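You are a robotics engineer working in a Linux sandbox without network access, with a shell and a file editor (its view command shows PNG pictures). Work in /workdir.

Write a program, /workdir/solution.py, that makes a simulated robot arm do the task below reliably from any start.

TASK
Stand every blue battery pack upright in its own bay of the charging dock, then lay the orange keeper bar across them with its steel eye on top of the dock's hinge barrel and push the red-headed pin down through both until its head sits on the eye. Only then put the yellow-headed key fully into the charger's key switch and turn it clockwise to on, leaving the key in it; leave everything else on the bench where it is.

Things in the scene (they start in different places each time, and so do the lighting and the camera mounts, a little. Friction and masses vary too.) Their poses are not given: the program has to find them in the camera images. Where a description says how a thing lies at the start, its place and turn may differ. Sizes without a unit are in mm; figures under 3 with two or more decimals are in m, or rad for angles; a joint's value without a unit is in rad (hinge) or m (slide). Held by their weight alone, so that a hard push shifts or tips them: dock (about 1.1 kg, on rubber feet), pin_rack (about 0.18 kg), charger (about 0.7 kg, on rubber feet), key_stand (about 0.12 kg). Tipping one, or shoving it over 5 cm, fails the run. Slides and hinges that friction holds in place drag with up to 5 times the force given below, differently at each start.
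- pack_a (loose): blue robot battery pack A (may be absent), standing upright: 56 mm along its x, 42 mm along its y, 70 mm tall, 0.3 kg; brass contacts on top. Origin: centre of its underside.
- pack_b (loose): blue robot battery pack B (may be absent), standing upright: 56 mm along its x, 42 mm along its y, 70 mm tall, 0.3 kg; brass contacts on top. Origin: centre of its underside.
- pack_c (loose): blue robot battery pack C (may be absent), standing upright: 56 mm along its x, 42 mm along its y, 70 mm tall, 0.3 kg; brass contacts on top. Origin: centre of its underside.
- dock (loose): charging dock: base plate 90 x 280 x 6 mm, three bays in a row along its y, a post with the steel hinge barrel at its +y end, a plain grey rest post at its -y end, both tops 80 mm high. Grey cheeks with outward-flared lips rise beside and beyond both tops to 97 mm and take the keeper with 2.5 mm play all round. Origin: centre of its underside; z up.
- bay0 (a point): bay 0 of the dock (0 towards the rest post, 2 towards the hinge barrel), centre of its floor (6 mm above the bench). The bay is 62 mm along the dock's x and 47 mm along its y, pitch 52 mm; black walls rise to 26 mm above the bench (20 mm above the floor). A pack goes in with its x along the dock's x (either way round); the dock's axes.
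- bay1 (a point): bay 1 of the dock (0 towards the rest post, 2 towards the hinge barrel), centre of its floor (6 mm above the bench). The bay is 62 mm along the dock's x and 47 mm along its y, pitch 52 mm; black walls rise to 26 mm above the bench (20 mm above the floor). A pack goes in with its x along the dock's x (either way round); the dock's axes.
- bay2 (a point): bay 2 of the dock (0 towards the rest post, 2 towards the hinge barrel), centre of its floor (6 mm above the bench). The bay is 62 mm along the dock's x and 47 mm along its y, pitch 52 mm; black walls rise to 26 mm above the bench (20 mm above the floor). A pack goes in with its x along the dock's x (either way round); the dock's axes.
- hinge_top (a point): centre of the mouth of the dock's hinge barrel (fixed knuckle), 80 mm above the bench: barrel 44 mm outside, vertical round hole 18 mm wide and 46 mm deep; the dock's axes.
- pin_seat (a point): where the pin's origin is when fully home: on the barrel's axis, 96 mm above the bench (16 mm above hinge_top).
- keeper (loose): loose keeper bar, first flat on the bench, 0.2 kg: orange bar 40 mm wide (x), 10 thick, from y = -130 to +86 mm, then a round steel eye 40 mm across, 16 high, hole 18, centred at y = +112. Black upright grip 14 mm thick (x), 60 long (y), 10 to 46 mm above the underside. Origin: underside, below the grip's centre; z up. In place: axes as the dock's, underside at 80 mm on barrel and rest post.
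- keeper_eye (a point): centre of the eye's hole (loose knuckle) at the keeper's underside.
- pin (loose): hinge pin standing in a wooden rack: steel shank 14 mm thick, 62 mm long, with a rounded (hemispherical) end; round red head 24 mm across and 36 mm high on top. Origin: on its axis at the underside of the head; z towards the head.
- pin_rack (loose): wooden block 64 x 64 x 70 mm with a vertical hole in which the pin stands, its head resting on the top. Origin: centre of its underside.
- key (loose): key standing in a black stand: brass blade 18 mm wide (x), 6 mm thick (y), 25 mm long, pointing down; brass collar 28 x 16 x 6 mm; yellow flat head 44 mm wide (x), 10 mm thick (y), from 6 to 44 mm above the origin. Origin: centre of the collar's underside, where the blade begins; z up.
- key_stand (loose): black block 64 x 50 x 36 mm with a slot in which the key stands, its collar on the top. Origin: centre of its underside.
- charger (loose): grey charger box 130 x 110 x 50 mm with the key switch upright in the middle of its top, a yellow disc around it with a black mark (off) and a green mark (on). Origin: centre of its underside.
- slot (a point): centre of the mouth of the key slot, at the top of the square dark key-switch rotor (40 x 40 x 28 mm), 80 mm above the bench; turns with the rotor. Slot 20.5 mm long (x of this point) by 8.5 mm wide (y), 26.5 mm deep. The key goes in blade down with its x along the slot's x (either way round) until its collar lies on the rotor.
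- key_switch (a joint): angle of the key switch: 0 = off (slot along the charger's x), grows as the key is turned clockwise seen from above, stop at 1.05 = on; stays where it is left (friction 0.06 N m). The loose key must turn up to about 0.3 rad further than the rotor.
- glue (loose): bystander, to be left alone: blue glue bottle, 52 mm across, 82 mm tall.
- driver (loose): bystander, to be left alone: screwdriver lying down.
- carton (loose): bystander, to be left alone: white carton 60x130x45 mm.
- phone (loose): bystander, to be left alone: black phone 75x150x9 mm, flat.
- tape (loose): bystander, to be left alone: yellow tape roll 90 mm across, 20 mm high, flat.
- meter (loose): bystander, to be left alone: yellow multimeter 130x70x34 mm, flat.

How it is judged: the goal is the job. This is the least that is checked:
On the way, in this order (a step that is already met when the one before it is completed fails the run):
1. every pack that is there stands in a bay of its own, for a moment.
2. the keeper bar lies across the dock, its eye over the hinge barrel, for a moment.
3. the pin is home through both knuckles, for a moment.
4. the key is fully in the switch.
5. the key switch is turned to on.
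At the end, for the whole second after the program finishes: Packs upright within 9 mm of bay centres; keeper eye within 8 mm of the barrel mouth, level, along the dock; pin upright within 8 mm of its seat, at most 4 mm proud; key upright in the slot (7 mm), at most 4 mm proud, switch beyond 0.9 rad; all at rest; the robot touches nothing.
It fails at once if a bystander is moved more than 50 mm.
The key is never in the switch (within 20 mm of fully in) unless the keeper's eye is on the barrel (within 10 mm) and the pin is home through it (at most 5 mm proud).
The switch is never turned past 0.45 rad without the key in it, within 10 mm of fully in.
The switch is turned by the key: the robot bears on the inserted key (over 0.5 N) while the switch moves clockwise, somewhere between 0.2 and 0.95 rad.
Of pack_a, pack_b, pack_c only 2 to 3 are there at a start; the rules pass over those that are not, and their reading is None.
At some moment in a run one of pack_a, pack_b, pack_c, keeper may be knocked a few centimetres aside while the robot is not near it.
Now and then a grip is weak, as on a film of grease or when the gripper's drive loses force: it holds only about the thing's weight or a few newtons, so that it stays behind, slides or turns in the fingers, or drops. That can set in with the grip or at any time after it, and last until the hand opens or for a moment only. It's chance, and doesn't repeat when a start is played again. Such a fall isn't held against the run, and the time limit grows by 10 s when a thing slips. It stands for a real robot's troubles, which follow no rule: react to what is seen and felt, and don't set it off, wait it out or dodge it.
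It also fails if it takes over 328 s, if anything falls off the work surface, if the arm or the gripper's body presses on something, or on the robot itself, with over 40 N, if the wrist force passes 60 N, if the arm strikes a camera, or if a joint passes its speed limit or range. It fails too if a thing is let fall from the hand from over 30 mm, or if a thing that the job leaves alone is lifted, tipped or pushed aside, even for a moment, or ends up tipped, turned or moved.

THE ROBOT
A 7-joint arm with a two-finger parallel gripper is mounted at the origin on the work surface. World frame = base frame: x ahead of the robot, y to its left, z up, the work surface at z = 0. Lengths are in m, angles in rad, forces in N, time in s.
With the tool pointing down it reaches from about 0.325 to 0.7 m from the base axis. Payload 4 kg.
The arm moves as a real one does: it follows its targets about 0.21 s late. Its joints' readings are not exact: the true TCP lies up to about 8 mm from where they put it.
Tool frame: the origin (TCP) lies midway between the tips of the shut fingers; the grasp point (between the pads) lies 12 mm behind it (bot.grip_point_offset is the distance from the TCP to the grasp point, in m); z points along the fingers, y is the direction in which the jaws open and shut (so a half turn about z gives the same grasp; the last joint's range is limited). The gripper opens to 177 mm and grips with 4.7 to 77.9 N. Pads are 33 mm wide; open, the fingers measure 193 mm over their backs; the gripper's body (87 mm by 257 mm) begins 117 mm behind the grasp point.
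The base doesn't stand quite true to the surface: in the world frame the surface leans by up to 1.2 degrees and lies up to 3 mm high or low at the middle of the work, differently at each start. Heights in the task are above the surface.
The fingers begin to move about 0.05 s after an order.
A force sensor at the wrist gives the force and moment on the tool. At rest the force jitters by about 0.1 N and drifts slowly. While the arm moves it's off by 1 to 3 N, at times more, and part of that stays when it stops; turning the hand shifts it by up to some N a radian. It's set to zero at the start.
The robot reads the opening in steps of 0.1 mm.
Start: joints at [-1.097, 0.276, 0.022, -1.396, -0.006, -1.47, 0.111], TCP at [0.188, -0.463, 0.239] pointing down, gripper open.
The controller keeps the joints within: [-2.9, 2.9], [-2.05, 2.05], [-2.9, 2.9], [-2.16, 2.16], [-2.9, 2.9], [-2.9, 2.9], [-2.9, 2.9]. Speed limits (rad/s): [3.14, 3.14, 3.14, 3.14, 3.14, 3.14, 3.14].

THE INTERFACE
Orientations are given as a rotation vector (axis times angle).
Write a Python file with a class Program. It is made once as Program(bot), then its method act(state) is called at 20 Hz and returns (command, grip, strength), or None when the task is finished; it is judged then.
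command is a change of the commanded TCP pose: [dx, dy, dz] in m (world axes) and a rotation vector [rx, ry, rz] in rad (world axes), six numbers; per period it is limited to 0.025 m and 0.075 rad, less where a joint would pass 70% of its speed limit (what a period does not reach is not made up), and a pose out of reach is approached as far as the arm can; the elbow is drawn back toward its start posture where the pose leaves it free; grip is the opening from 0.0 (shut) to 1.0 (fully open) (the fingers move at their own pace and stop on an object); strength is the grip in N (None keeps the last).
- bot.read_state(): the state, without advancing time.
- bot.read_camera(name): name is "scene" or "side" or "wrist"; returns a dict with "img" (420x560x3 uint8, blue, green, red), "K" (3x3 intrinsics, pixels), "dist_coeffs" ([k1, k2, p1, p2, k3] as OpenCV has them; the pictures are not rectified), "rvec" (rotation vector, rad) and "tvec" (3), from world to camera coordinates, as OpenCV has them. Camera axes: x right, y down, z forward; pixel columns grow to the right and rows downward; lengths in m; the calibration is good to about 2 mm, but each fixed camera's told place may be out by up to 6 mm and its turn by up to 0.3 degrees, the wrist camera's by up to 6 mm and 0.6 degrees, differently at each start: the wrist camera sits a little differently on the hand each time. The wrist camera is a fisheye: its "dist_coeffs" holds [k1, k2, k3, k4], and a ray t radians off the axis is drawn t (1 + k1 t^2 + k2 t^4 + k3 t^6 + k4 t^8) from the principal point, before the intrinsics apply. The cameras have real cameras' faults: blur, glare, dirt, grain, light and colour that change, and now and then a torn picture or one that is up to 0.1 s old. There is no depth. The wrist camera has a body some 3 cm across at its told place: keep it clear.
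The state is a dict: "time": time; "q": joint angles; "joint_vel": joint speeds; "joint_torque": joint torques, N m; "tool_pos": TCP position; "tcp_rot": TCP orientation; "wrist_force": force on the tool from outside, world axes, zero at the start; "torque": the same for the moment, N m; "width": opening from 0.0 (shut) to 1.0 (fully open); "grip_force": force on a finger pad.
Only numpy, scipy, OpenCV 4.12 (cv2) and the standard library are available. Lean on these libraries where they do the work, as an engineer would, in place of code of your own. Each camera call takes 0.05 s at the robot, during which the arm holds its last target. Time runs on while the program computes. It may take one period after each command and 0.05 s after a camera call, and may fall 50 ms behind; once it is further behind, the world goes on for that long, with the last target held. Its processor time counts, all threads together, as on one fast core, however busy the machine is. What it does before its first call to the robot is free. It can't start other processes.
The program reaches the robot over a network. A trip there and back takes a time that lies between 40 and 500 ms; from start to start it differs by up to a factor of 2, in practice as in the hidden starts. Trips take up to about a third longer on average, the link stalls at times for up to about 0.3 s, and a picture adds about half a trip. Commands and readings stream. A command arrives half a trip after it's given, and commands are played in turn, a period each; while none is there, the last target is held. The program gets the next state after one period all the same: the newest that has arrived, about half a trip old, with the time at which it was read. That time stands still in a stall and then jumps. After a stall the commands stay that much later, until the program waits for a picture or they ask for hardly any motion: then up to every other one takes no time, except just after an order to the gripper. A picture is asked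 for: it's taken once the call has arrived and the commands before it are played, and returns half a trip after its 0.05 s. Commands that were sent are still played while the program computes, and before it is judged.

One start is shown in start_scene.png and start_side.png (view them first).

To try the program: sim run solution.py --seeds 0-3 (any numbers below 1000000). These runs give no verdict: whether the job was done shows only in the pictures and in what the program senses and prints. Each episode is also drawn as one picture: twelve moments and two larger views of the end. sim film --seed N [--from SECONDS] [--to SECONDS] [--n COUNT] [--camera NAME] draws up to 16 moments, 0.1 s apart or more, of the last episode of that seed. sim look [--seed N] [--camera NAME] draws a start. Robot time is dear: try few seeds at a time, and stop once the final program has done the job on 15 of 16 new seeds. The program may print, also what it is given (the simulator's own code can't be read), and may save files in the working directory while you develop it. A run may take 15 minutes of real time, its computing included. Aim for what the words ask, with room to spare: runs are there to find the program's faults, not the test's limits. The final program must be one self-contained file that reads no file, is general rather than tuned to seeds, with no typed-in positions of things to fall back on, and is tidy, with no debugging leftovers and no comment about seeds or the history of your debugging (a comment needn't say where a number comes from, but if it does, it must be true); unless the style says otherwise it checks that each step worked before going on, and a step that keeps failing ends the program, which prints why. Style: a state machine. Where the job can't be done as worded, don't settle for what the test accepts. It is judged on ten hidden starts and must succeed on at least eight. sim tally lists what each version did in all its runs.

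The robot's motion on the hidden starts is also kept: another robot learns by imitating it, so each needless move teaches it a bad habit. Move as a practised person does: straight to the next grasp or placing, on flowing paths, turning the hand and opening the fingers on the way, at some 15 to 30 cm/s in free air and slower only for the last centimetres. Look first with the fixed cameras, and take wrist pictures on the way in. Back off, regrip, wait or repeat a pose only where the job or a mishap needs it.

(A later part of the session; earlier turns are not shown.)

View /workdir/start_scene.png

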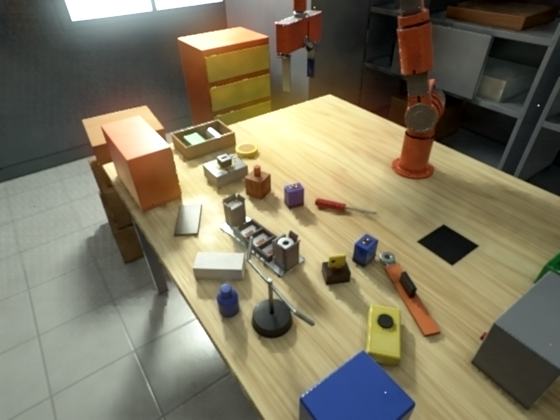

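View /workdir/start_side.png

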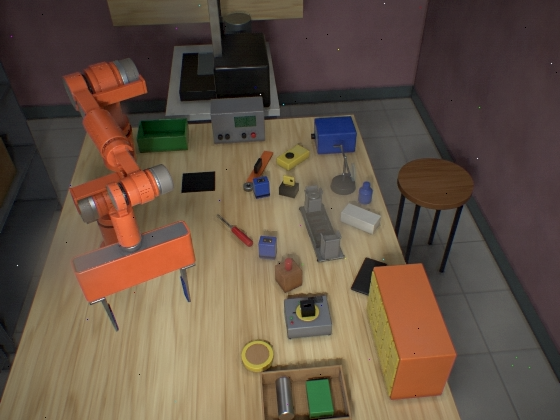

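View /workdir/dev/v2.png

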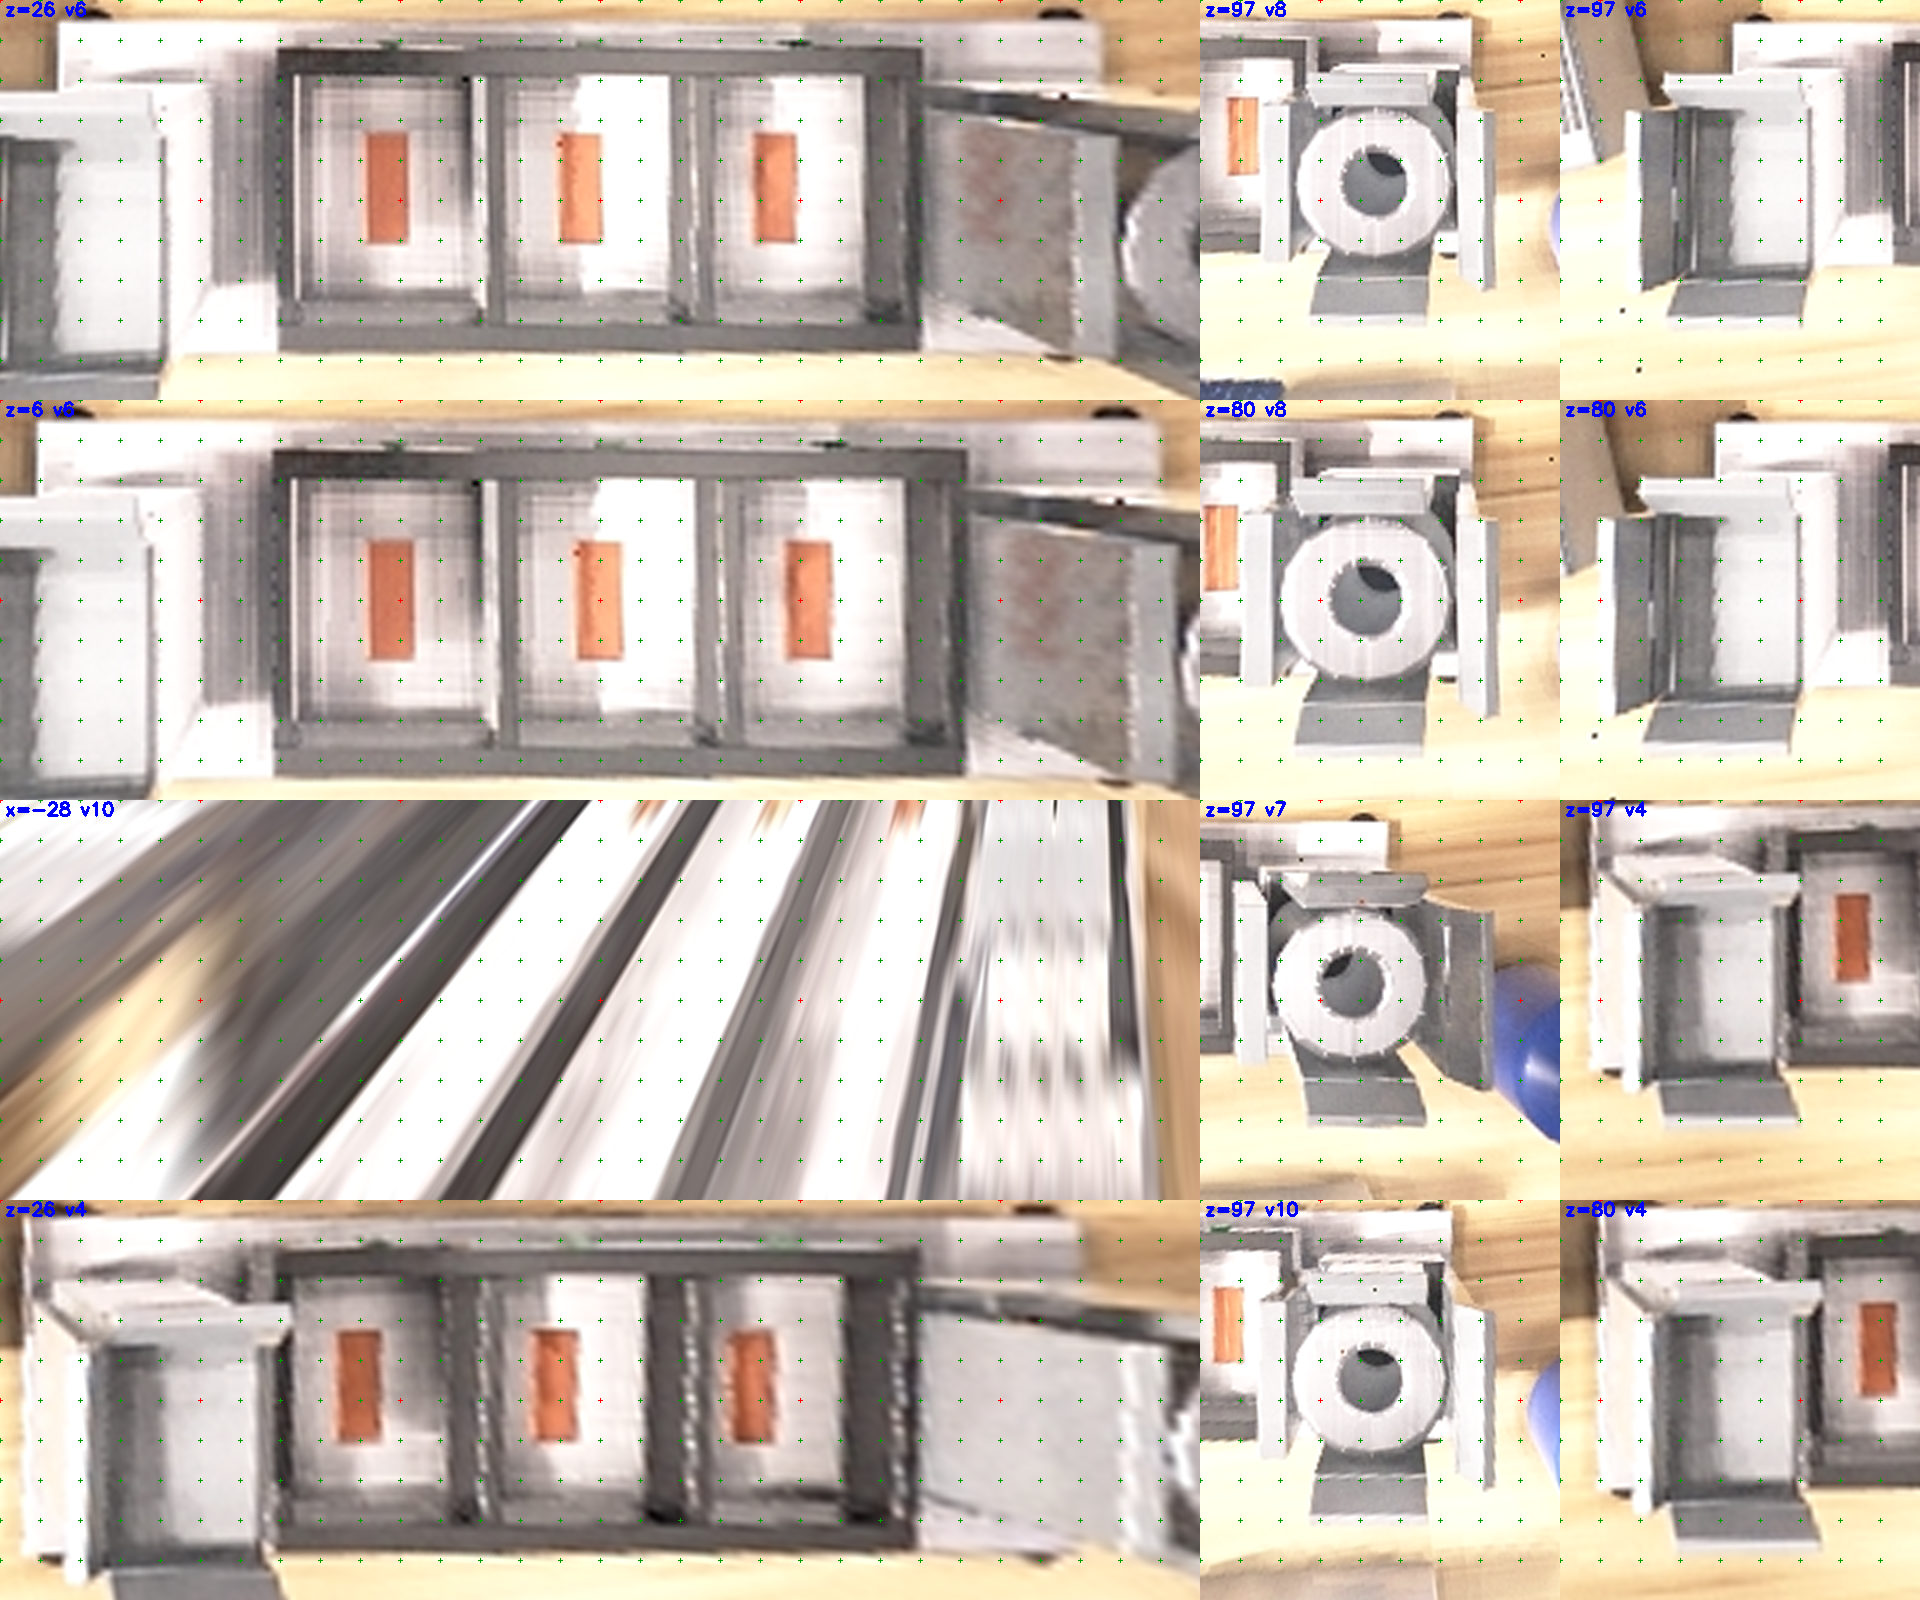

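```bash
cd /workdir/dev; cat > dims.py <<'EOF'
import sys
exec(open('t0.py').read().split("if __name__")[0].replace("print(i,","(i,"))
def cheek(axis,s,inner,t,lo,hi,z0,zk,out,ztop,lipw):
    def P(d,l,z): return (s*d,l,z) if axis==0 else (l,s*d,z)
    wall=[P(d,l,z) for d in (inner,inner+t) for l in (lo,hi) for z in (z0,zk)]
    lip=[P(d,l,z) for l in (lo,hi) for d,z in ((inner,zk),(inner+t,zk-1),(out-lipw,ztop),(out,ztop-lipw*.7))]
    return [Solid(wall),Solid(lip)]
def dock(g):
    parts=[box(90, 280, (0, 6)),
       *[box((x, x + 7), 161, (6, 26), drawn=False) for x in (-38, 31)],
       *[box(72, (y, y + 5), (6, 26), drawn=False) for y in (-80.5, -28.5, 23.5, 75.5)],
       Outline(rectangle(g['wx'], g['wy'], 26)),
       *[Outline(rectangle(62, (y - 23.5, y + 23.5), 26)) for y in BAY_Y],
       *[Outline(rectangle(g['cx'], (y - g['cy'], y + g['cy']), g['cz'])) for y in BAY_Y],
       cylinder(g['bd'],(34,80),g['by']), Outline(circle(g['hd'], 80, y=g['by'])),
       box(g['fx'],(g['f0'],g['f1']),(6,g['fz'])), box(g['px'],(g['p0'],g['p1']),(6,g['pz'])), box(g['rx'],(g['r0'],g['r1']),(6,80))]
    for s in (-1,1):
        parts+=cheek(0,s,22.5,g['t'],g['a0'],g['a1'],g['z0'],g['zk'],g['out'],g['zt'],g['lw'])+cheek(0,s,22.5,g['t'],g['b0'],g['b1'],g['z1'],g['zk'],g['out'],g['zt'],g['lw'])
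    parts+=cheek(1,1,134.5,g['t'],-g['e'],g['e'],g['z0'],g['zk'],112+g['out'],g['zt'],g['lw'])+cheek(1,-1,132.5,g['t'],-g['e2'],g['e2'],g['z1'],g['zk'],110+g['out'],g['zt'],g['lw'])
    return Shape(parts)
M={'dock':(dock,dict(wx=76,wy=161,cx=30,cy=6,cz=6.5,bd=43,by=112,hd=18,fx=44,f0=82,f1=89,fz=79,px=56,p0=88,p1=136,pz=34,rx=45,r0=-132,r1=-100,t=4,a0=97,a1=127,b0=-132,b1=-99,z0=34,z1=7,zk=88,out=31.5,zt=97,lw=2.5,e=22.5,e2=22.5)),
'charger':(lambda g:Shape([box(g['x'],g['y'],(0,g['z']),g['r']),Outline(circle(g['d'],g['dz']))]),dict(x=130,y=110,z=50,r=1,d=68,dz=51)),
'rotor':(lambda g:Shape([box(g['x'],g['y'],(g['z0'],g['z'])),Outline(rectangle(g['a'],g['b'],g['z']))]),dict(x=40,y=40,z0=-28,z=0,a=20.5,b=8.5)),
'pack':(lambda g:Shape([box(g['x'],g['y'],(0,g['z']),g['r']),Outline(rectangle(g['a'],g['b'],g['c']))]),dict(x=56,y=42,z=70,r=2,a=32,b=20,c=70.3)),
'keeper':(lambda g:Shape([box(g['x'],(g['y0'],g['y1']),(0,g['z']),g['r']),box(g['gx'],g['gy'],(10,g['gz']),g['gr']),cylinder(g['d'],(0,16),112),Outline(circle(g['h'],16,y=112)),box(g['nx'],(g['n0'],96),(0,g['nz']))]),dict(x=40,y0=-130,y1=86,z=10,r=1,gx=14,gy=60,gz=46,gr=1.5,d=40,h=18,nx=20,n0=84,nz=12)),
'key':(lambda g:Shape([box(g['x'],g['y'],(6,g['z']),g['r']),box(28,16,(0,6))]),dict(x=44,y=10,z=44,r=3)),
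'pin':(lambda g:Shape([cylinder(g['d'],(0,g['z']))]),dict(d=24,z=36)),
}
def score(kind,shape):
    tot=0;n=0
    for k,(p,C,Ts,_) in enumerate(S):
        if k<2 and kind!='dock': continue
        T=C@(Ts[kind] if kind!='pack' else PK[k]); eye=inverse(T)[:3,3]
        if np.linalg.norm(eye)>.42 and k>=2: continue
        a=shape.visible_edges(eye,5000); keep=~w.hand.shape.hides(apply(w.cameras['wrist'].local,np.zeros(3)),apply(w.cameras['wrist'].local@T,a[0]),.002)|(k<2)
        e=Edges(p,T,*[x[keep] for x in a],2)
        if e.count>8: tot+=(e.scores(np.zeros((1,6)),.7)[0]-.45)*e.count; n+=e.count
    return tot,n
PK=[pk[0].pose]*len(S)
for kind in sys.argv[1:]:
    f,g=M[kind]; best=score(kind,f(g))[0]; print(kind,best)
    for st in (2,1,.5,.5):
        for k in g:
            for s in (1,-1):
                while True:
                    h=dict(g); h[k]+=s*st*(4 if k in('z0','z1','pz') else 1)
                    try: v=score(kind,f(h))[0]
                    except Exception: break
                    if v>best+1.5: best=v; g=h
                    else: break
    print(kind,best,score(kind,f(g))[1],g)
    for t in w.things:
        if t.kind==kind: t.shape=f(g)
    if kind=='dock':
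        ims=[]
        for k in (0,1,4,5,6,7,8,10,11):
            p,C,Ts,_=S[k]; T=C@Ts[kind]; e=Edges(p,T,*f(g).visible_edges(inverse(T)[:3,3],5000),2); fz=6 if k<2 else 3 if k not in(11,) else 5
            im=cv2.resize(p.image,None,fx=fz,fy=fz,interpolation=cv2.INTER_CUBIC); ok=(e.peak&(np.abs(e.peak_at)<1)).any(1)
            for u,o in zip(e.pixels,ok): cv2.circle(im,tuple(np.int32(np.round((u*fz+(fz-1)/2)*8))),6,(0,255,0) if o else (255,0,255),-1,shift=3)
            ims.append(cv2.getRectSubPix(im,(660,660),tuple(map(float,e.pixels.mean(0)*fz))))
        cv2.imwrite('v.png',np.vstack([np.hstack(ims[i:i+3]) for i in (0,3,6)]))
EOF
export OPENBLAS_NUM_THREADS=1; python3 dims.py dock | tail -2 & python3 dims.py charger rotor pack keeper key pin | tail -12; wait
```

View /workdir/dev/v.png

```text
charger 118.030106
charger 149.12953 804 {'x': 128, 'y': 110, 'z': 48, 'r': 1, 'd': 69, 'dz': 53}
rotor 83.913284
rotor 97.77588 310 {'x': 39.5, 'y': 40, 'z0': -28, 'z': 0, 'a': 22.5, 'b': 12.5}
pack -97.05054
pack -19.122036 972 {'x': 54, 'y': 38, 'z': 73, 'r': 0, 'a': 32, 'b': 20, 'c': 70.3}
keeper 172.5214
keeper 209.43399 874 {'x': 39, 'y0': -130, 'y1': 86, 'z': 11, 'r': 1, 'gx': 12, 'gy': 60, 'gz': 48, 'gr': 1.5, 'd': 39, 'h': 18, 'nx': 20, 'n0': 84, 'nz': 12}
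key 24.547476
key 29.172255 271 {'x': 44, 'y': 10.5, 'z': 44, 'r': 3}
pin -0.88622236
pin 4.958265 97 {'d': 23, 'z': 36}
dock 1977.236
dock 2294.6272 10545 {'wx': 76, 'wy': 161, 'cx': 30, 'cy': 6, 'cz': 6.5, 'bd': 42.0, 'by': 111, 'hd': 18, 'fx': 44, 'f0': 81, 'f1': 88, 'fz': 80, 'px': 56, 'p0': 91, 'p1': 134, 'pz': 32.0, 'rx': 47, 'r0': -135, 'r1': -100, 't': 6, 'a0': 97, 'a1': 126.5, 'b0': -133.5, 'b1': -100.5, 'z0': 36.0, 'z1': 7, 'zk': 88.5, 'out': 31.5, 'zt': 97.5, 'lw': 2.5, 'e': 22.0, 'e2': 22.0}
```

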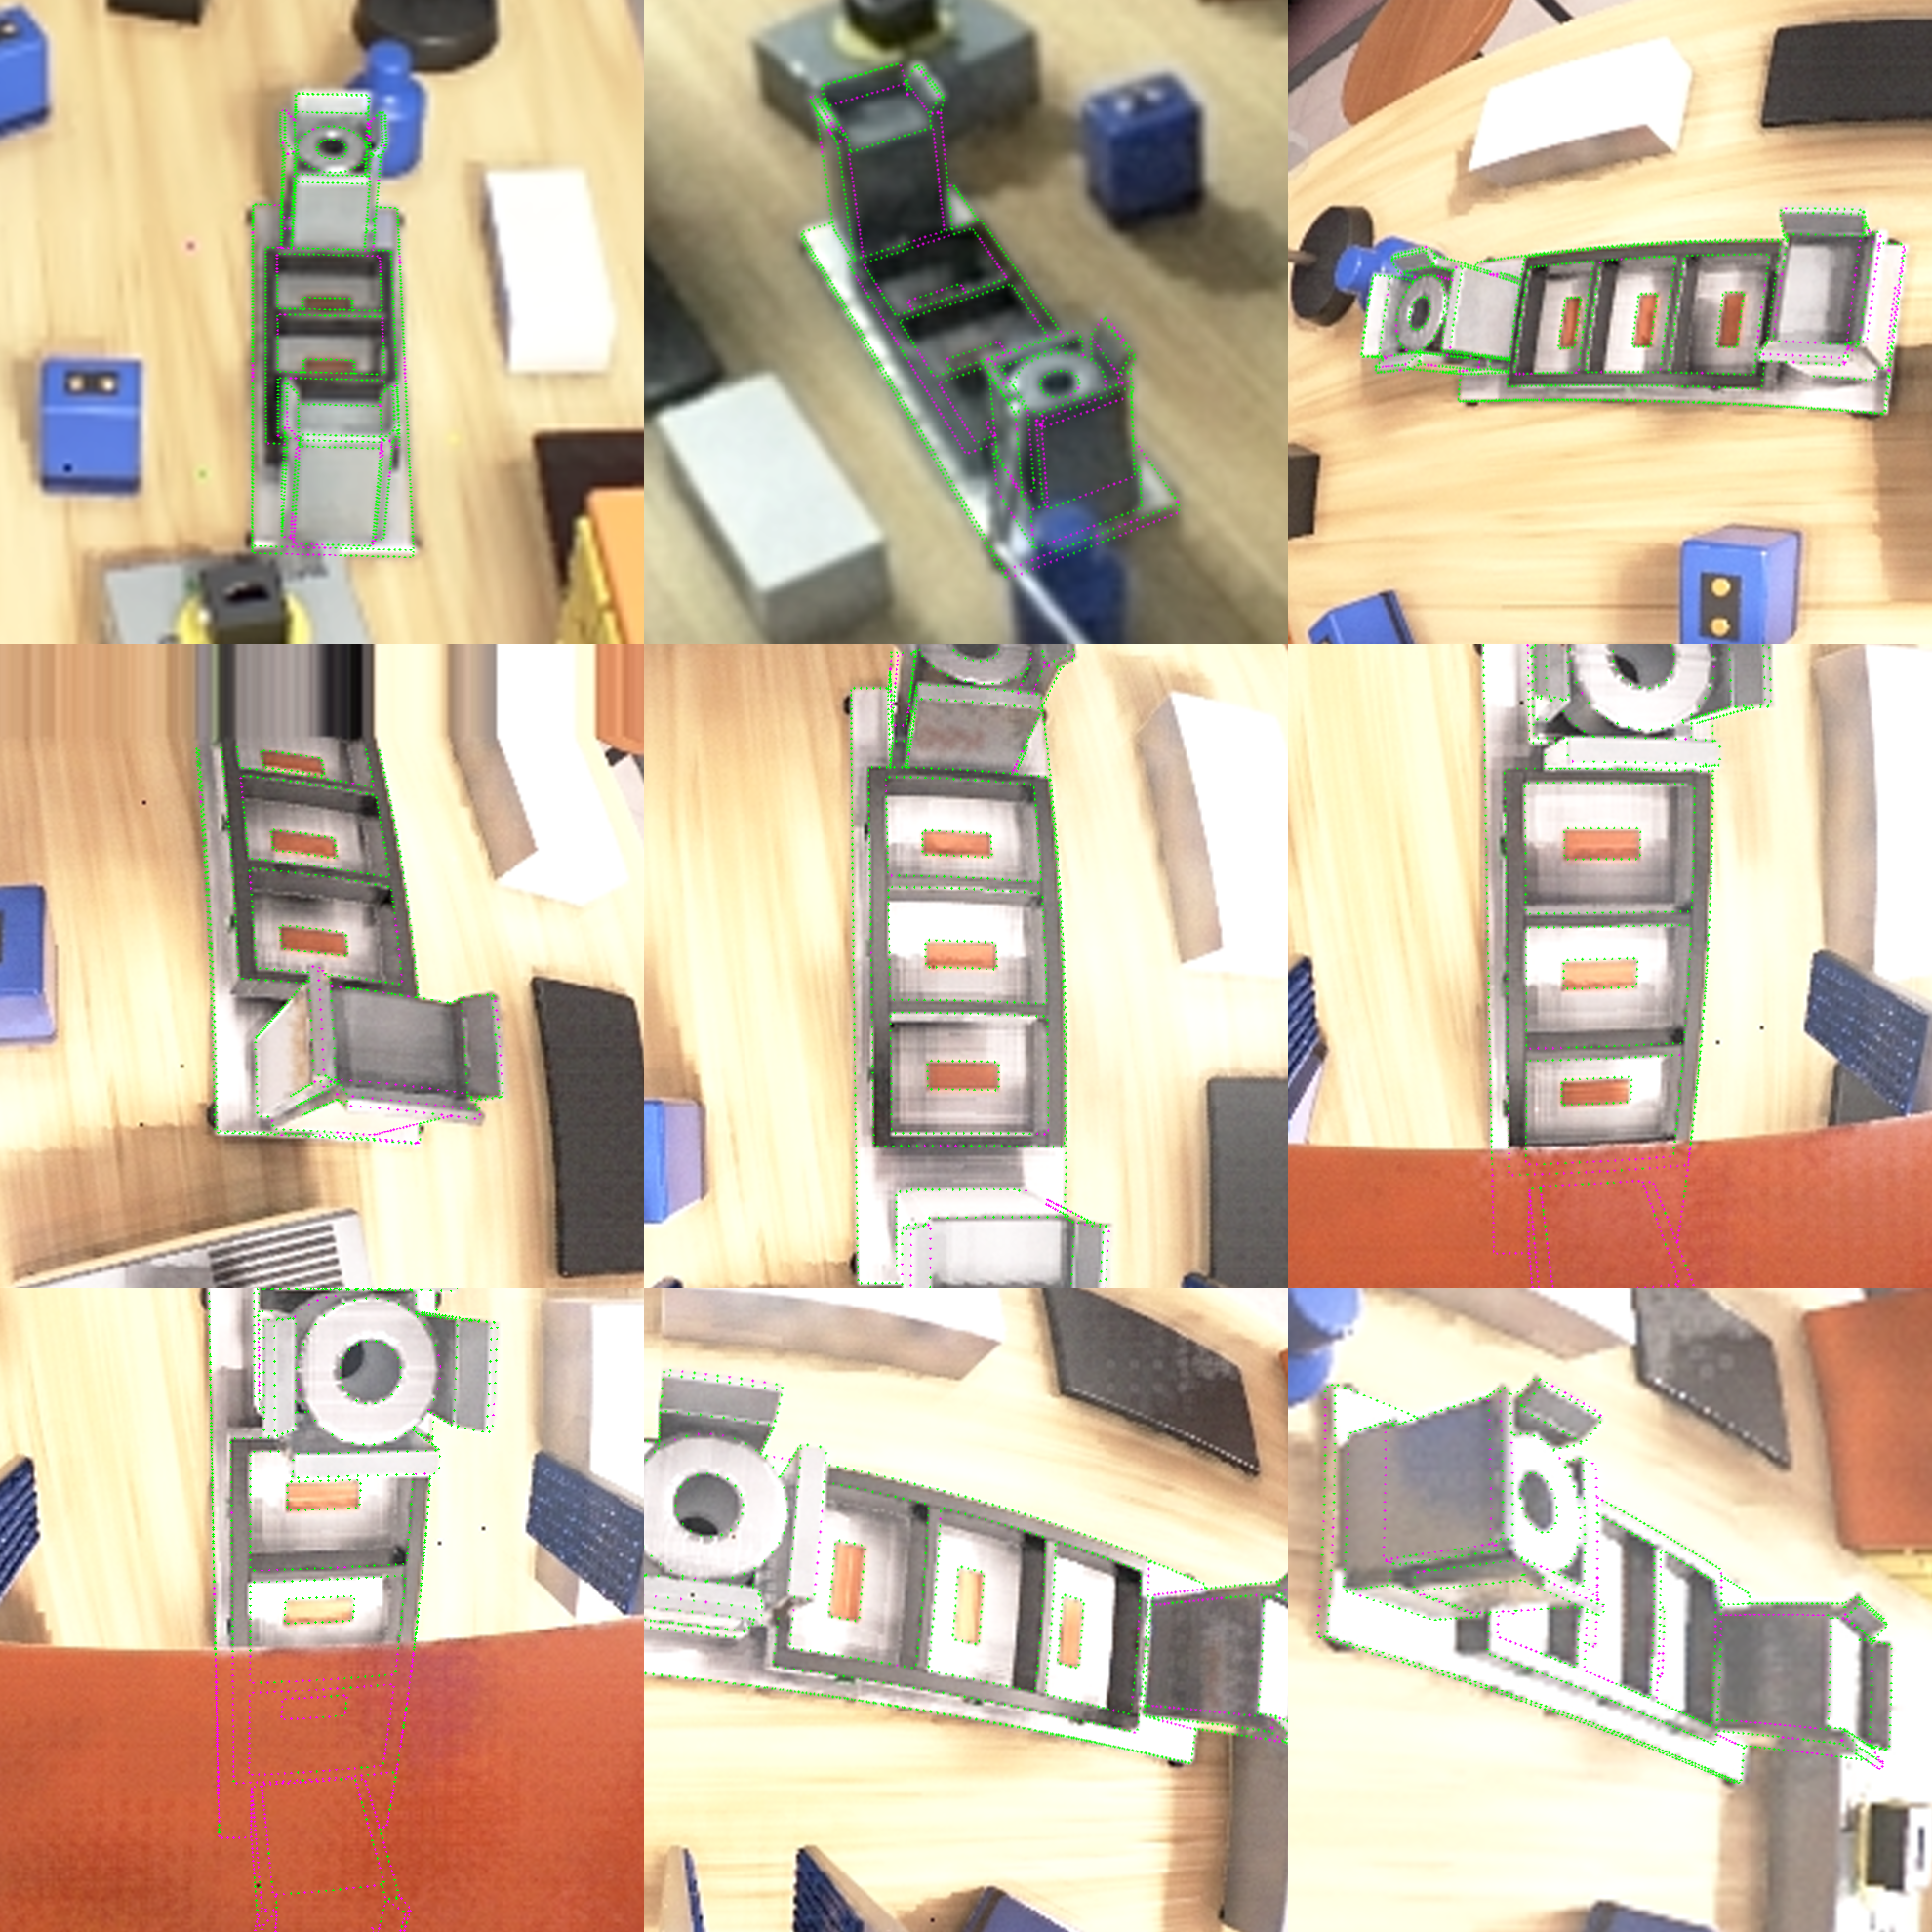

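```bash
cd /workdir/dev; python3 - <<'EOF'
s=open('p2_models.py').read()
hand=s[s.index('@lru_cache'):]
open('p2_models.py','w').write('''

def cheek(outward, face, width, bottom):
    """A wall of the dock with its flared lip; `face` is where its inner side lies along `outward`."""
    def solid(section):
        return Solid([outward * (face + d) + np.abs(outward[[1, 0, 2]]) * along + Z * z
                      for d, z in section for along in span(width)])
    return [solid([(0, bottom), (5.5, bottom), (0, 88.5), (5.5, 88.5)]),
            solid([(0, 88.5), (5.5, 87.5), (6.5, 97.5), (9, 95.7)])]


BAY_Y = (-52, 0, 52)
HINGE_Y = 112
PARTS = {
    "pack": [box(56, 42, (0, 70), 2), Outline(rectangle(32, 20, 70.3))],
    "dock": [box(90, 280, (0, 6)),
             *[box((x, x + 7), 161, (6, 26), drawn=False) for x in (-38, 31)],
             *[box(76, (y, y + 5), (6, 26), drawn=False) for y in (-80.5, -28.5, 23.5, 75.5)],
             Outline(rectangle(76, 161, 26)),
             *[Outline(rectangle(62, (y - 23.5, y + 23.5), 26)) for y in BAY_Y],
             *[Outline(rectangle(30, (y - 6, y + 6), 6.5)) for y in BAY_Y],
             box(56, (90, 135), (6, 33), drawn=False), box(44, (81, 88), (6, 80)), box(46, (-133, -100), (6, 80)),
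             cylinder(43, (33, 80), HINGE_Y), Outline(circle(18, 80, y=HINGE_Y)),
             *cheek(X, 22.5, (97, 127), 34), *cheek(-X, 22.5, (97, 127), 34), *cheek(Y, 134.5, 44, 34),
             *cheek(X, 22.5, (-133, -100), 7), *cheek(-X, 22.5, (-133, -100), 7), *cheek(-Y, 132.5, 44, 7)],
    "keeper": [box(40, (-130, 86), (0, 10), 1), box(14, 60, (10, 46), 1.5), box(20, (84, 96), (0, 12), drawn=False),
               cylinder(39.5, (0, 16), HINGE_Y), Outline(circle(18, 16, y=HINGE_Y))],
    "rack": [box(64, 64, (0, 70))],
    "pin": [cylinder(23.6, (0, 36)), Solid(circle(14, 0) + circle(14, -55) + circle(10, -60) + [(0, 0, -62)])],
    "stand": [box(64, 50, (0, 36))],
    "key": [box(44, 10, (6, 44), 3), box(28, 16, (0, 6)), box(18, 6, (-25, 0))],
    "charger": [box(130, 110, (0, 50), 1.5), Outline(circle(69, 52))],
    "rotor": [box(40, 40, (-28, 0)), Outline(rectangle(21.5, 10.5, 0))],
    "glue": [cylinder(52, (0, 52)), Solid(circle(52, 52) + circle(28, 62), drawn=False), cylinder(28, (62, 82))],
}
SHAPES = {kind: Shape(parts, 2.0 if kind in ("pin", "key", "rotor") else 3.0) for kind, parts in PARTS.items()}


'''+hand)
EOF
cat > p5_find.py <<'EOF'


# ---------------------------------------------------------------- finding things anywhere on the bench

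def ramp(value, low, high):
    return np.clip((value - low) / (high - low), 0, 1)


def colour_maps(picture):
    """How much each pixel looks like each colour, judged against the bench around it."""
    backdrop = np.float32(picture.backdrop)
    floor = 0.08 * backdrop.mean(2, keepdims=True) + 2
    image = cv2.GaussianBlur(np.float32(picture.image), (0, 0), 0.8)
    blue, green, red = cv2.split(cv2.log((image + floor) / (backdrop + floor)))
    light, warm, cool = (blue + green + red) / 3, red - green, blue - green
    black = ramp(-light, 0.25, 0.8) * ramp(np.hypot(warm, cool - 0.2), 0.75, 0.4)
    grey = ramp(cool - warm - 0.25 * np.minimum(light, 0), 0.08, 0.25) * ramp(cool - warm, 0.95, 0.65)
    return {"blue": ramp(cool - 0.5 * warm, 0.35, 0.75),
            "orange": ramp(warm - 0.5 * cool, 0.12, 0.45),
            "red": ramp(warm, 0.25, 0.7) * ramp(cool, -0.15, 0.1),
            "brown": ramp(warm, 0.08, 0.25) * ramp(-light, 0.05, 0.3),
            "yellow": ramp(-cool - 0.7 * np.abs(warm), 0.08, 0.35),
            "black": black,
            "grey": np.maximum(grey, black)}


def marks(colour, weight, points):
    """Points of a thing (mm) at which a colour should show or, with a negative weight, should not."""
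    return [(colour, weight / len(points), *point) for point in points]


class Look:
    """How to recognise a thing, or a stack of things, resting on the bench."""

    def __init__(self, members, period, colour_marks, yaws_to_try=None):
        self.members = members          # (kind, pose relative to the point on the bench)
        self.period = period            # a turn by this angle makes no difference
        self.marks = colour_marks
        self.yaws_to_try = yaws_to_try  # None: the colours do not tell the turn
        self.shape = Shape([part.moved(T) for kind, T in members for part in PARTS[kind]], 4.0)


def standing(kind, height=0):
    return kind, pose((0, 0, height * MM))


LOOKS = {
    "dock": Look([standing("dock")], np.pi,
                 marks("black", 0.5, [(x, y, 20) for x in (-33, 33) for y in (-70, -26, 26, 70)])
                 + marks("grey", 0.5, [(0, y, z) for y in (-116, 112) for z in (20, 50, 70)])
                 + marks("grey", -0.3, [(x, y, 0) for x in (-70, 70) for y in (-60, 0, 60)]),
                 np.array([0, 180]) * DEG),
    "charger": Look([standing("charger"), standing("rotor", 80)], np.pi,
                    marks("black", 0.3, [(0, 0, 60), (0, 0, 70)]) + marks("yellow", 0.5, circle(58, 50, sides=8))
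                    + marks("grey", 0.5, rectangle(100, 80, 50) + rectangle(100, 80, 20))
                    + marks("yellow", -0.5, rectangle(100, 80, 50))),
    "keeper": Look([standing("keeper")], 2 * np.pi,
                   marks("orange", 0.7, [(0, y, 10) for y in (-118, -95, -70, 55, 75)])
                   + marks("black", 0.2, [(0, y, 30) for y in (-18, 0, 18)]) + marks("grey", 0.1, [(0, 112, 10)])
                   + marks("orange", -0.6, [(x, y, 0) for x in (-40, 40) for y in (-100, -60, 70)])
                   + marks("orange", -0.2, [(0, 112, 10), (0, -150, 0)]),
                   np.array([0, 180]) * DEG),
    "pin": Look([standing("rack"), standing("pin", 70)], np.pi / 2,
                marks("red", 0.6, [(0, 0, 80), (0, 0, 100)])
                + marks("brown", 0.4, circle(40, 20, sides=4) + circle(40, 50, sides=4))
                + marks("brown", -0.4, circle(170, 50, sides=8))),
    "key": Look([standing("stand"), standing("key", 36)], np.pi,
                marks("yellow", 0.5, [(0, 0, 60), (0, 0, 70)]) + marks("black", 0.5, circle(36, 10, sides=6))
                + marks("yellow", -0.5, circle(100, 60, sides=8)) + marks("black", -0.3, circle(140, 10, sides=8))),
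    "pack": Look([standing("pack")], np.pi,
                 marks("blue", 1.0, circle(24, 20, sides=4) + circle(24, 50, sides=4))
                 + marks("blue", -0.5, circle(130, 30, sides=8))),
    "glue": Look([standing("glue")], 0.1, []),
}

CELL = 6 * MM
REACH = (0.27, 0.80)


class Finder:
    """Searches pictures for things: colours propose places, edges decide between them."""

    def __init__(self, world, pictures, centre=None, radius=None):
        self.world, self.pictures = world, pictures
        self.bench = world.bench.pose
        base = apply(inverse(self.bench), np.zeros(3))[:2]
        if centre is None:
            low, high = base + [0, -REACH[1]], base + REACH[1]
        else:
            centre = apply(inverse(self.bench), centre)[:2]
            low, high = centre - radius - 0.15, centre + radius + 0.15
        self.grid = np.stack(np.meshgrid(*[np.arange(a, b, CELL) for a, b in zip(low, high)], indexing="ij"), -1)
        distance = np.linalg.norm(self.grid - base, axis=2)
        self.allowed = (distance > REACH[0]) & (distance < REACH[1])
        if centre is not None:
            self.allowed &= np.linalg.norm(self.grid - centre, axis=2) < radius
        self.maps = [colour_maps(picture) for picture in pictures]
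        self.layers, self.lookups = {}, {}

    def layer(self, colour, height):
        """The colour's map seen from above at a height, averaged over the cameras that have a clear view."""
        if height not in self.lookups:
            points = apply(self.bench, np.dstack([self.grid, np.full(self.grid.shape[:2], height * MM)]))
            pixels = [picture.project(apply(inverse(picture.camera), points)) for picture in self.pictures]
            self.lookups[height] = [(at, sample(picture.clear, at)) for picture, at in zip(self.pictures, pixels)]
        if (colour, height) not in self.layers:
            views = self.lookups[height]
            total = sum(sample(maps[colour], at) * clear for maps, (at, clear) in zip(self.maps, views))
            self.layers[colour, height] = np.pad(total / np.maximum(sum(clear for _, clear in views), 1), 30)
        return self.layers[colour, height]

    def proposals(self, look, count):
        """The best places by colour: (score, position on the bench, turn)."""
        yaws = np.arange(0, look.period, 7.5 * DEG if look.yaws_to_try is not None else 45 * DEG)
        rows, columns = self.allowed.shape
        scores = np.zeros((len(yaws), rows, columns), np.float32)
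        for score, yaw in zip(scores, yaws):
            turn = rot(Z * yaw)[:2, :2] * MM / CELL
            for colour, weight, x, y, z in look.marks:
                i, j = np.rint(turn @ (x, y)).astype(int) + 30
                score += weight * self.layer(colour, z)[i:i + rows, j:j + columns]
        best, found = scores.max(0) * self.allowed, []
        for _ in range(count):
            i, j = np.unravel_index(best.argmax(), best.shape)
            if best[i, j] < max(0.15, 0.35 * found[0][0] if found else 0):
                break
            found.append((best[i, j], self.grid[i, j], yaws[scores[:, i, j].argmax()]))
            best[np.linalg.norm(self.grid - self.grid[i, j], axis=2) < 0.045] = 0
        return found

    def match(self, look, position, yaws, ignore=()):
        """The best fit of the edges near a place: (score, pose on the bench)."""
        shifts = np.arange(-15, 16, 2.0) * MM
        turns = np.linspace(-7.5, 7.5, 5 if look.shape.size < 0.1 else 11) * DEG
        twists = np.stack(np.meshgrid(turns, shifts, shifts, indexing="ij"), -1).reshape(-1, 3) @ np.eye(6)[[5, 0, 1]]
        cost = 0.05 * dot(twists[:, :2], twists[:, :2]).reshape(len(turns), -1) / 0.015 ** 2
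        best = (0.0, None)
        for yaw in yaws:
            T = pose(np.r_[position, 0], Z * yaw)
            views = []
            for picture in self.pictures:
                reach = 24 if picture.name == "wrist" else 11
                edges = self.world.edges(picture, look.shape, self.bench @ T, reach, ignore, 260)
                if edges.count >= 15:
                    views.append(edges.scores(twists, 0.8).reshape(cost.shape) - cost)
            if views:
                scores = np.mean([view.max(1) for view in views], 0)
                k = scores.argmax()
                if scores[k] > best[0]:
                    twist = np.mean([twists[k * cost.shape[1] + view[k].argmax()] for view in views], 0)
                    best = (scores[k], T @ pose(twist[:3], twist[3:]))
        return best

    def find(self, look, count, ignore=()):
        """Candidates, best first: (score, pose on the bench)."""
        found = []
        for colour_score, position, yaw in self.proposals(look, count):
            yaws = np.arange(0, look.period, 15 * DEG) if look.yaws_to_try is None else yaw + look.yaws_to_try
            score, T = self.match(look, position, yaws, ignore)
            if T is not None:
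                found.append((score + 0.4 * colour_score, T, score, colour_score))
        return sorted(found, key=lambda candidate: -candidate[0])
EOF
python3 - <<'EOF'
s=open('p1_geom.py').read()
s=s.replace('''        self.corners = np.array(corners, float) * MM
''','''        self.corners, self.radius, self.drawn = np.array(corners, float) * MM, radius, drawn
''')
s=s.replace('''radius * MM))

''','''radius * MM))

    def moved(self, T):
        return Solid(apply(T, self.corners) / MM, self.radius, self.drawn)

''',1)
s=s.replace('''        points = np.array(points, float) * MM
        ends = np.roll(points, -1, 0) if closed else points[1:]
        self.edges = [(a, b, normal, normal, 0.0) for a, b in zip(points, ends)]
''','''        self.points, self.normal, self.closed = np.array(points, float) * MM, normal, closed
        ends = np.roll(self.points, -1, 0) if closed else self.points[1:]
        self.edges = [(a, b, normal, normal, 0.0) for a, b in zip(self.points, ends)]

    def moved(self, T):
        return Outline(apply(T, self.points) / MM, T[:3, :3] @ self.normal, self.closed)
''')
open('p1_geom.py','w').write(s)
s=open('p4_world.py').read()
s=s.replace('''        self.set_arm(reading, state["q"])
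        return self.cameras[picture.name]
''','''        self.set_arm(reading, state["q"])
        picture.camera = self.cameras[picture.name].pose
        picture.clear = self.clear_view(picture)

    def clear_view(self, picture):
        """A mask of the pixels that the robot does not cover."""
        height, width = picture.image.shape[:2]
        clear = np.zeros((height, width), np.float32)
        clear[2:-2, 2:-2] = 1
        to_camera = inverse(picture.camera)
        for solid in self.hand.shape.solids:
            a, b = np.triu_indices(len(solid.corners), 1)
            points = np.linspace(solid.corners[a], solid.corners[b], 5).reshape(-1, 3)
            if picture.name == "wrist" and solid.corners[:, 2].min() < -0.2:
                rim = np.linspace((0.0258, -0.118, -0.149), (0.0258, 0.118, -0.149), 15)
                outline = picture.project(apply(to_camera @ self.hand.pose, rim))
                outline = np.vstack([(0, outline[0, 1]), outline, (width, outline[-1, 1]), (width, height), (0, height)])
            else:
                outline = cv2.convexHull(np.float32(picture.project(apply(to_camera @ self.hand.pose, points))))
            cv2.fillPoly(clear, [np.int32(outline)], 0)
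        if picture.name != "wrist":
            chain = apply(to_camera, np.vstack([self.links[[0, 1, 3, 5]], apply(self.hand.pose, Z * -0.2)]))
            for a, b in zip(chain, chain[1:]):
                ends = np.int32(picture.project(np.array([a, b])))
                cv2.line(clear, ends[0], ends[1], 0, int(0.17 * picture.K[0, 0] / min(a[2], b[2])))
        return cv2.erode(clear, np.ones((5, 5)))
''')
open('p4_world.py','w').write(s)
s=open('p1_geom.py').read()
s=s.replace("        solids = [part for part in parts if","        self.solids = solids = [part for part in parts if")
open('p1_geom.py','w').write(s)
EOF
cat > t1.py <<'EOF'
from lib import *
exec(''.join(open(f).read() for f in 'p1_geom.py p2_models.py p3_view.py p4_world.py p5_find.py viz.py'.split()))
import time
ims=[]
for f in sorted(glob.glob('data/s0*.pkl')):
    P=[Picture(*p) for p in pickle.load(open(f,'rb'))['pics'][:3]]
    w=World(); t0=time.time()
    for p in P: w.take_in(p)
    F=Finder(w,P[:2]); out=[]
    for k in 'dock charger keeper pin key pack'.split():
        c=F.find(LOOKS[k],6 if k=='pack' else 3)
        out.append(k+' '+' '.join('%.2f/%.2f'%(x[2],x[3])+('g%.2f'%F.match(LOOKS['glue'],x[1][:2,3],[0])[0] if k=='pack' else '') for x in c))
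        if k=='pack': c=[x for x in c if F.match(LOOKS['glue'],x[1][:2,3],[0])[0]<x[2]][:3]
        else: c=c[:1]
        for x in c:
            for kind,T in LOOKS[k].members: w.add(kind,w.bench,x[1]@T,spread((5,5,.1),(.05,.05,4)))
    print(f[-7:-4],'%.1f'%(time.time()-t0),' | '.join(out))
    for p in P[1::-1]:
        w.take_in(p)
        for t in w.things: w.measure(p,t)
    ims.append(np.hstack([overlay(w,P[0],2,w.things)[240:740,330:960],overlay(w,P[1],2,w.things)[240:740,400:800]]))
for k in range(3): cv2.imwrite('v%d.png'%k,np.vstack([np.hstack(ims[i:i+2]) for i in range(8*k,8*k+8,2)]))
EOF
export OPENBLAS_NUM_THREADS=1; python3 t1.py
```

```text
001 1.8 dock 0.65/0.80 0.43/0.66 0.22/0.66 | charger 0.73/0.90 0.22/0.70 0.21/0.71 | keeper 0.72/0.67 0.42/0.52 0.33/0.49 | pin 0.69/0.66 0.24/0.39 0.24/0.32 | key 0.59/0.94 0.46/0.54 0.20/0.48 | pack 0.68/0.89g0.51 0.69/0.75g0.51 0.56/0.75g0.48 0.41/0.97g0.59 0.44/0.62g0.38 0.37/0.53g0.34
002 2.1 dock 0.65/0.83 0.52/0.74 0.42/0.64 | charger 0.73/0.87 0.40/0.68 0.33/0.68 | keeper 0.63/0.89 0.41/0.62 0.32/0.58 | pin 0.60/0.64 0.36/0.37 0.28/0.42 | key 0.64/0.89 0.50/0.61 0.18/0.41 | pack 0.70/1.00g0.44 0.67/0.58g0.53 0.43/1.00g0.69 0.42/0.41g0.39 0.36/0.50g0.38
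003 2.6 dock 0.62/0.74 0.48/0.82 0.39/0.65 | charger 0.74/0.84 0.44/0.64 0.38/0.61 | keeper 0.71/0.91 0.48/0.70 0.24/0.60 | pin 0.50/0.64 0.27/0.34 0.23/0.39 | key 0.58/0.80 0.45/0.62 0.33/0.42 | pack 0.68/0.99g0.46 0.66/0.94g0.50 0.62/0.85g0.53 0.45/0.80g0.62 0.48/0.62g0.43 0.33/0.45g0.36
004 2.2 dock 0.66/0.89 0.53/0.78 0.47/0.73 | charger 0.70/0.78 0.47/0.73 0.43/0.79 | keeper 0.68/0.95 0.44/0.70 0.36/0.62 | pin 0.68/0.72 0.39/0.37 0.24/0.50 | key 0.52/0.76 0.61/0.46 0.44/0.51 | pack 0.65/0.99g0.53 0.63/0.93g0.47 0.41/0.90g0.44 0.47/0.60g0.35 0.45/0.59g0.44 0.42/0.65g0.51
005 2.0 dock 0.66/0.68 0.44/0.61 0.31/0.59 | charger 0.63/0.65 0.24/0.69 0.19/0.65 | keeper 0.67/0.71 0.41/0.57 0.31/0.80 | pin 0.70/0.65 0.47/0.73 0.44/0.73 | key 0.67/0.96 0.68/0.44 0.29/0.45 | pack 0.66/0.72g0.52 0.45/0.87g0.61 0.39/0.77g0.31 0.39/0.49g0.35 0.39/0.44g0.38 0.37/0.36g0.33
006 2.1 dock 0.67/0.82 0.53/0.75 0.24/0.75 | charger 0.67/0.89 0.42/0.69 0.43/0.67 | keeper 0.64/0.83 0.40/0.63 0.38/0.48 | pin 0.69/0.57 0.23/0.49 0.19/0.31 | key 0.66/0.98 0.24/0.45 0.16/0.49 | pack 0.66/0.97g0.39 0.56/0.72g0.46 0.44/1.00g0.57 0.39/0.77g0.44 0.45/0.63g0.38 0.46/0.46g0.41
007 2.2 dock 0.60/0.72 0.44/0.77 0.45/0.61 | charger 0.69/0.74 0.22/0.73 0.22/0.65 | keeper 0.68/0.89 0.39/0.65 0.34/0.66 | pin 0.66/0.52 0.28/0.58 0.29/0.55 | key 0.61/0.98 0.40/0.48 0.05/0.48 | pack 0.64/0.97g0.46 0.69/0.85g0.48 0.41/0.94g0.54 0.47/0.68g0.43 0.46/0.62g0.32 0.37/0.45g0.43
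008 2.1 dock 0.67/0.82 0.42/0.69 0.30/0.62 | charger 0.76/0.86 0.31/0.76 0.32/0.75 | keeper 0.71/0.79 0.48/0.58 0.31/0.54 | pin 0.69/0.63 0.25/0.38 0.22/0.32 | key 0.58/0.77 0.49/0.61 0.12/0.50 | pack 0.71/0.96g0.50 0.71/0.97g0.49 0.69/0.93g0.56 0.44/0.79g0.56 0.42/0.46g0.35 0.39/0.52g0.40
009 2.0 dock 0.50/0.73 0.49/0.65 0.38/0.59 | charger 0.66/0.74 0.37/0.62 0.20/0.61 | keeper 0.62/0.75 0.30/0.51 0.22/0.60 | pin 0.56/0.61 0.20/0.39 0.20/0.26 | key 0.59/0.99 0.48/0.45 0.43/0.47 | pack 0.77/0.86g0.47 0.80/0.71g0.49 0.71/0.93g0.50 0.48/0.86g0.63 0.41/0.37g0.42 0.36/0.45g0.31
010 2.0 dock 0.57/0.87 0.49/0.78 0.37/0.64 | charger 0.67/0.89 0.43/0.67 0.24/0.70 | keeper 0.63/0.93 0.41/0.65 0.19/0.54 | pin 0.69/0.61 0.27/0.47 0.22/0.32 | key 0.60/0.72 0.49/0.45 0.06/0.49 | pack 0.70/0.94g0.54 0.67/0.96g0.50 0.45/0.98g0.46 0.47/0.67g0.46 0.39/0.44g0.32 0.37/0.40g0.36
011 2.2 dock 0.62/0.77 0.46/0.62 0.38/0.61 | charger 0.72/0.82 0.41/0.62 0.26/0.66 | keeper 0.72/0.93 0.45/0.66 0.35/0.55 | pin 0.73/0.65 0.20/0.40 0.17/0.28 | key 0.68/0.91 0.54/0.50 0.17/0.44 | pack 0.76/0.96g0.53 0.59/0.98g0.46 0.55/0.96g0.50 0.43/0.99g0.66 0.40/0.78g0.34 0.37/0.54g0.37
012 2.1 dock 0.67/0.68 0.43/0.57 0.21/0.59 | charger 0.65/0.87 0.41/0.56 0.42/0.54 | keeper 0.59/0.74 0.31/0.44 0.26/0.43 | pin 0.62/0.50 0.21/0.41 0.18/0.30 | key 0.62/0.76 0.34/0.42 0.23/0.41 | pack 0.69/0.53g0.54 0.59/0.49g0.50 0.43/0.82g0.50 0.44/0.52g0.43 0.31/0.34g0.40 0.28/0.34g0.28
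013 2.1 dock 0.70/0.77 0.45/0.67 0.27/0.66 | charger 0.72/0.86 0.42/0.67 0.28/0.66 | keeper 0.69/0.91 0.43/0.63 0.38/0.53 | pin 0.70/0.60 0.27/0.33 0.24/0.36 | key 0.67/0.97 0.51/0.49 0.40/0.43 | pack 0.74/0.97g0.46 0.65/0.92g0.50 0.64/0.81g0.53 0.48/0.68g0.64 0.43/0.47g0.39 0.37/0.51g0.44
014 2.0 dock 0.65/0.76 0.47/0.66 0.41/0.60 | charger 0.65/0.71 0.40/0.58 0.24/0.57 | keeper 0.70/0.79 0.42/0.56 0.38/0.51 | pin 0.66/0.70 0.26/0.32 0.19/0.39 | key 0.65/0.80 0.55/0.54 0.32/0.42 | pack 0.66/0.85g0.53 0.68/0.79g0.46 0.46/0.89g0.64 0.39/0.38g0.36 0.35/0.46g0.39 0.36/0.42g0.41
015 2.1 dock 0.36/0.67 0.28/0.66 0.15/0.71 | charger 0.67/0.79 0.23/0.79 0.12/0.75 | keeper 0.75/0.97 0.43/0.74 0.26/0.61 | pin 0.49/0.33 0.30/0.28 0.22/0.32 | key 0.53/0.78 0.32/0.45 0.29/0.45 | pack 0.66/0.87g0.53 0.56/0.83g0.52 0.43/1.00g0.63 0.46/0.63g0.47 0.40/0.42g0.35 0.37/0.46g0.37
016 2.0 dock 0.60/0.53 0.37/0.50 0.30/0.50 | charger 0.68/0.61 0.41/0.50 0.30/0.50 | keeper 0.58/0.53 0.32/0.38 0.21/0.30 | pin 0.51/0.34 0.18/0.44 0.16/0.27 | key 0.64/0.65 0.22/0.32 0.20/0.35 | pack 0.67/0.50g0.48 0.63/0.44g0.44 0.61/0.48g0.46 0.36/0.50g0.53 0.41/0.32g0.35 0.32/0.35g0.31
017 2.0 dock 0.71/0.74 0.40/0.67 0.43/0.60 | charger 0.60/0.87 0.41/0.61 0.21/0.63 | keeper 0.71/0.93 0.43/0.69 0.38/0.55 | pin 0.62/0.79 0.26/0.39 0.21/0.32 | key 0.57/0.85 0.46/0.55 0.07/0.48 | pack 0.68/0.99g0.50 0.68/0.96g0.56 0.46/0.98g0.65 0.43/0.58g0.34 0.40/0.49g0.37 0.33/0.44g0.30
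018 2.3 dock 0.68/0.56 0.48/0.59 0.41/0.58 | charger 0.56/0.56 0.40/0.54 0.39/0.53 | keeper 0.70/0.78 0.52/0.63 0.31/0.56 | pin 0.67/0.55 0.28/0.28 0.21/0.28 | key 0.46/0.54 0.22/0.40 0.15/0.40 | pack 0.68/0.97g0.49 0.65/0.45g0.49 0.60/0.43g0.48 0.49/0.71g0.56 0.57/0.40g0.53 0.39/0.38g0.34
019 2.0 dock 0.71/0.83 0.48/0.71 0.45/0.71 | charger 0.74/0.78 0.40/0.67 0.40/0.62 | keeper 0.77/0.98 0.46/0.74 0.33/0.53 | pin 0.73/0.61 0.20/0.44 0.15/0.32 | key 0.65/0.82 0.42/0.55 0.05/0.49 | pack 0.72/0.98g0.50 0.70/0.95g0.54 0.47/0.99g0.60 0.37/0.51g0.37 0.35/0.35g0.37
020 2.2 dock 0.69/0.88 0.48/0.80 0.45/0.75 | charger 0.72/0.85 0.41/0.67 0.26/0.65 | keeper 0.64/0.85 0.42/0.65 0.17/0.59 | pin 0.71/0.67 0.27/0.43 0.18/0.36 | key 0.53/0.82 0.54/0.50 0.21/0.45 | pack 0.71/0.97g0.52 0.70/1.00g0.50 0.54/1.00g0.50 0.42/1.00g0.65 0.42/0.79g0.33 0.44/0.66g0.44
021 2.2 dock 0.60/0.69 0.41/0.58 0.25/0.61 | charger 0.59/0.70 0.38/0.68 0.41/0.55 | keeper 0.59/0.86 0.37/0.63 0.24/0.49 | pin 0.63/0.50 0.29/0.32 0.28/0.25 | key 0.63/0.75 0.32/0.41 0.21/0.42 | pack 0.65/0.64g0.49 0.59/0.50g0.46 0.45/0.49g0.66 0.41/0.50g0.36 0.44/0.41g0.42 0.36/0.31g0.37
022 2.0 dock 0.71/0.70 0.49/0.64 0.40/0.63 | charger 0.72/0.80 0.42/0.63 0.23/0.59 | keeper 0.78/0.97 0.29/0.68 0.20/0.82 | pin 0.73/0.86 0.24/0.49 0.22/0.38 | key 0.65/0.84 0.47/0.39 0.23/0.40 | pack 0.72/0.98g0.55 0.68/0.97g0.55 0.60/0.98g0.48 0.47/0.78g0.61 0.40/0.48g0.40 0.36/0.46g0.37
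023 1.9 dock 0.67/0.81 0.49/0.73 0.41/0.72 | charger 0.78/0.90 0.26/0.71 0.16/0.70 | keeper 0.66/0.94 0.46/0.76 0.36/0.71 | pin 0.60/0.74 0.23/0.47 0.23/0.32 | key 0.62/0.93 0.42/0.52 0.36/0.45 | pack 0.71/0.99g0.52 0.70/0.98g0.52 0.65/1.00g0.53 0.43/0.49g0.40 0.38/0.50g0.29 0.33/0.53g0.29
024 1.8 dock 0.70/0.83 0.51/0.78 0.44/0.69 | charger 0.73/0.82 0.25/0.80 0.14/0.69 | keeper 0.76/0.96 0.50/0.74 0.37/0.54 | pin 0.61/0.63 0.36/0.35 0.23/0.39 | key 0.54/0.93 0.30/0.62 0.04/0.47 | pack 0.68/0.99g0.47 0.52/0.95g0.47 0.49/1.00g0.72 0.49/0.94g0.46 0.46/0.73g0.44 0.43/0.68g0.46
```

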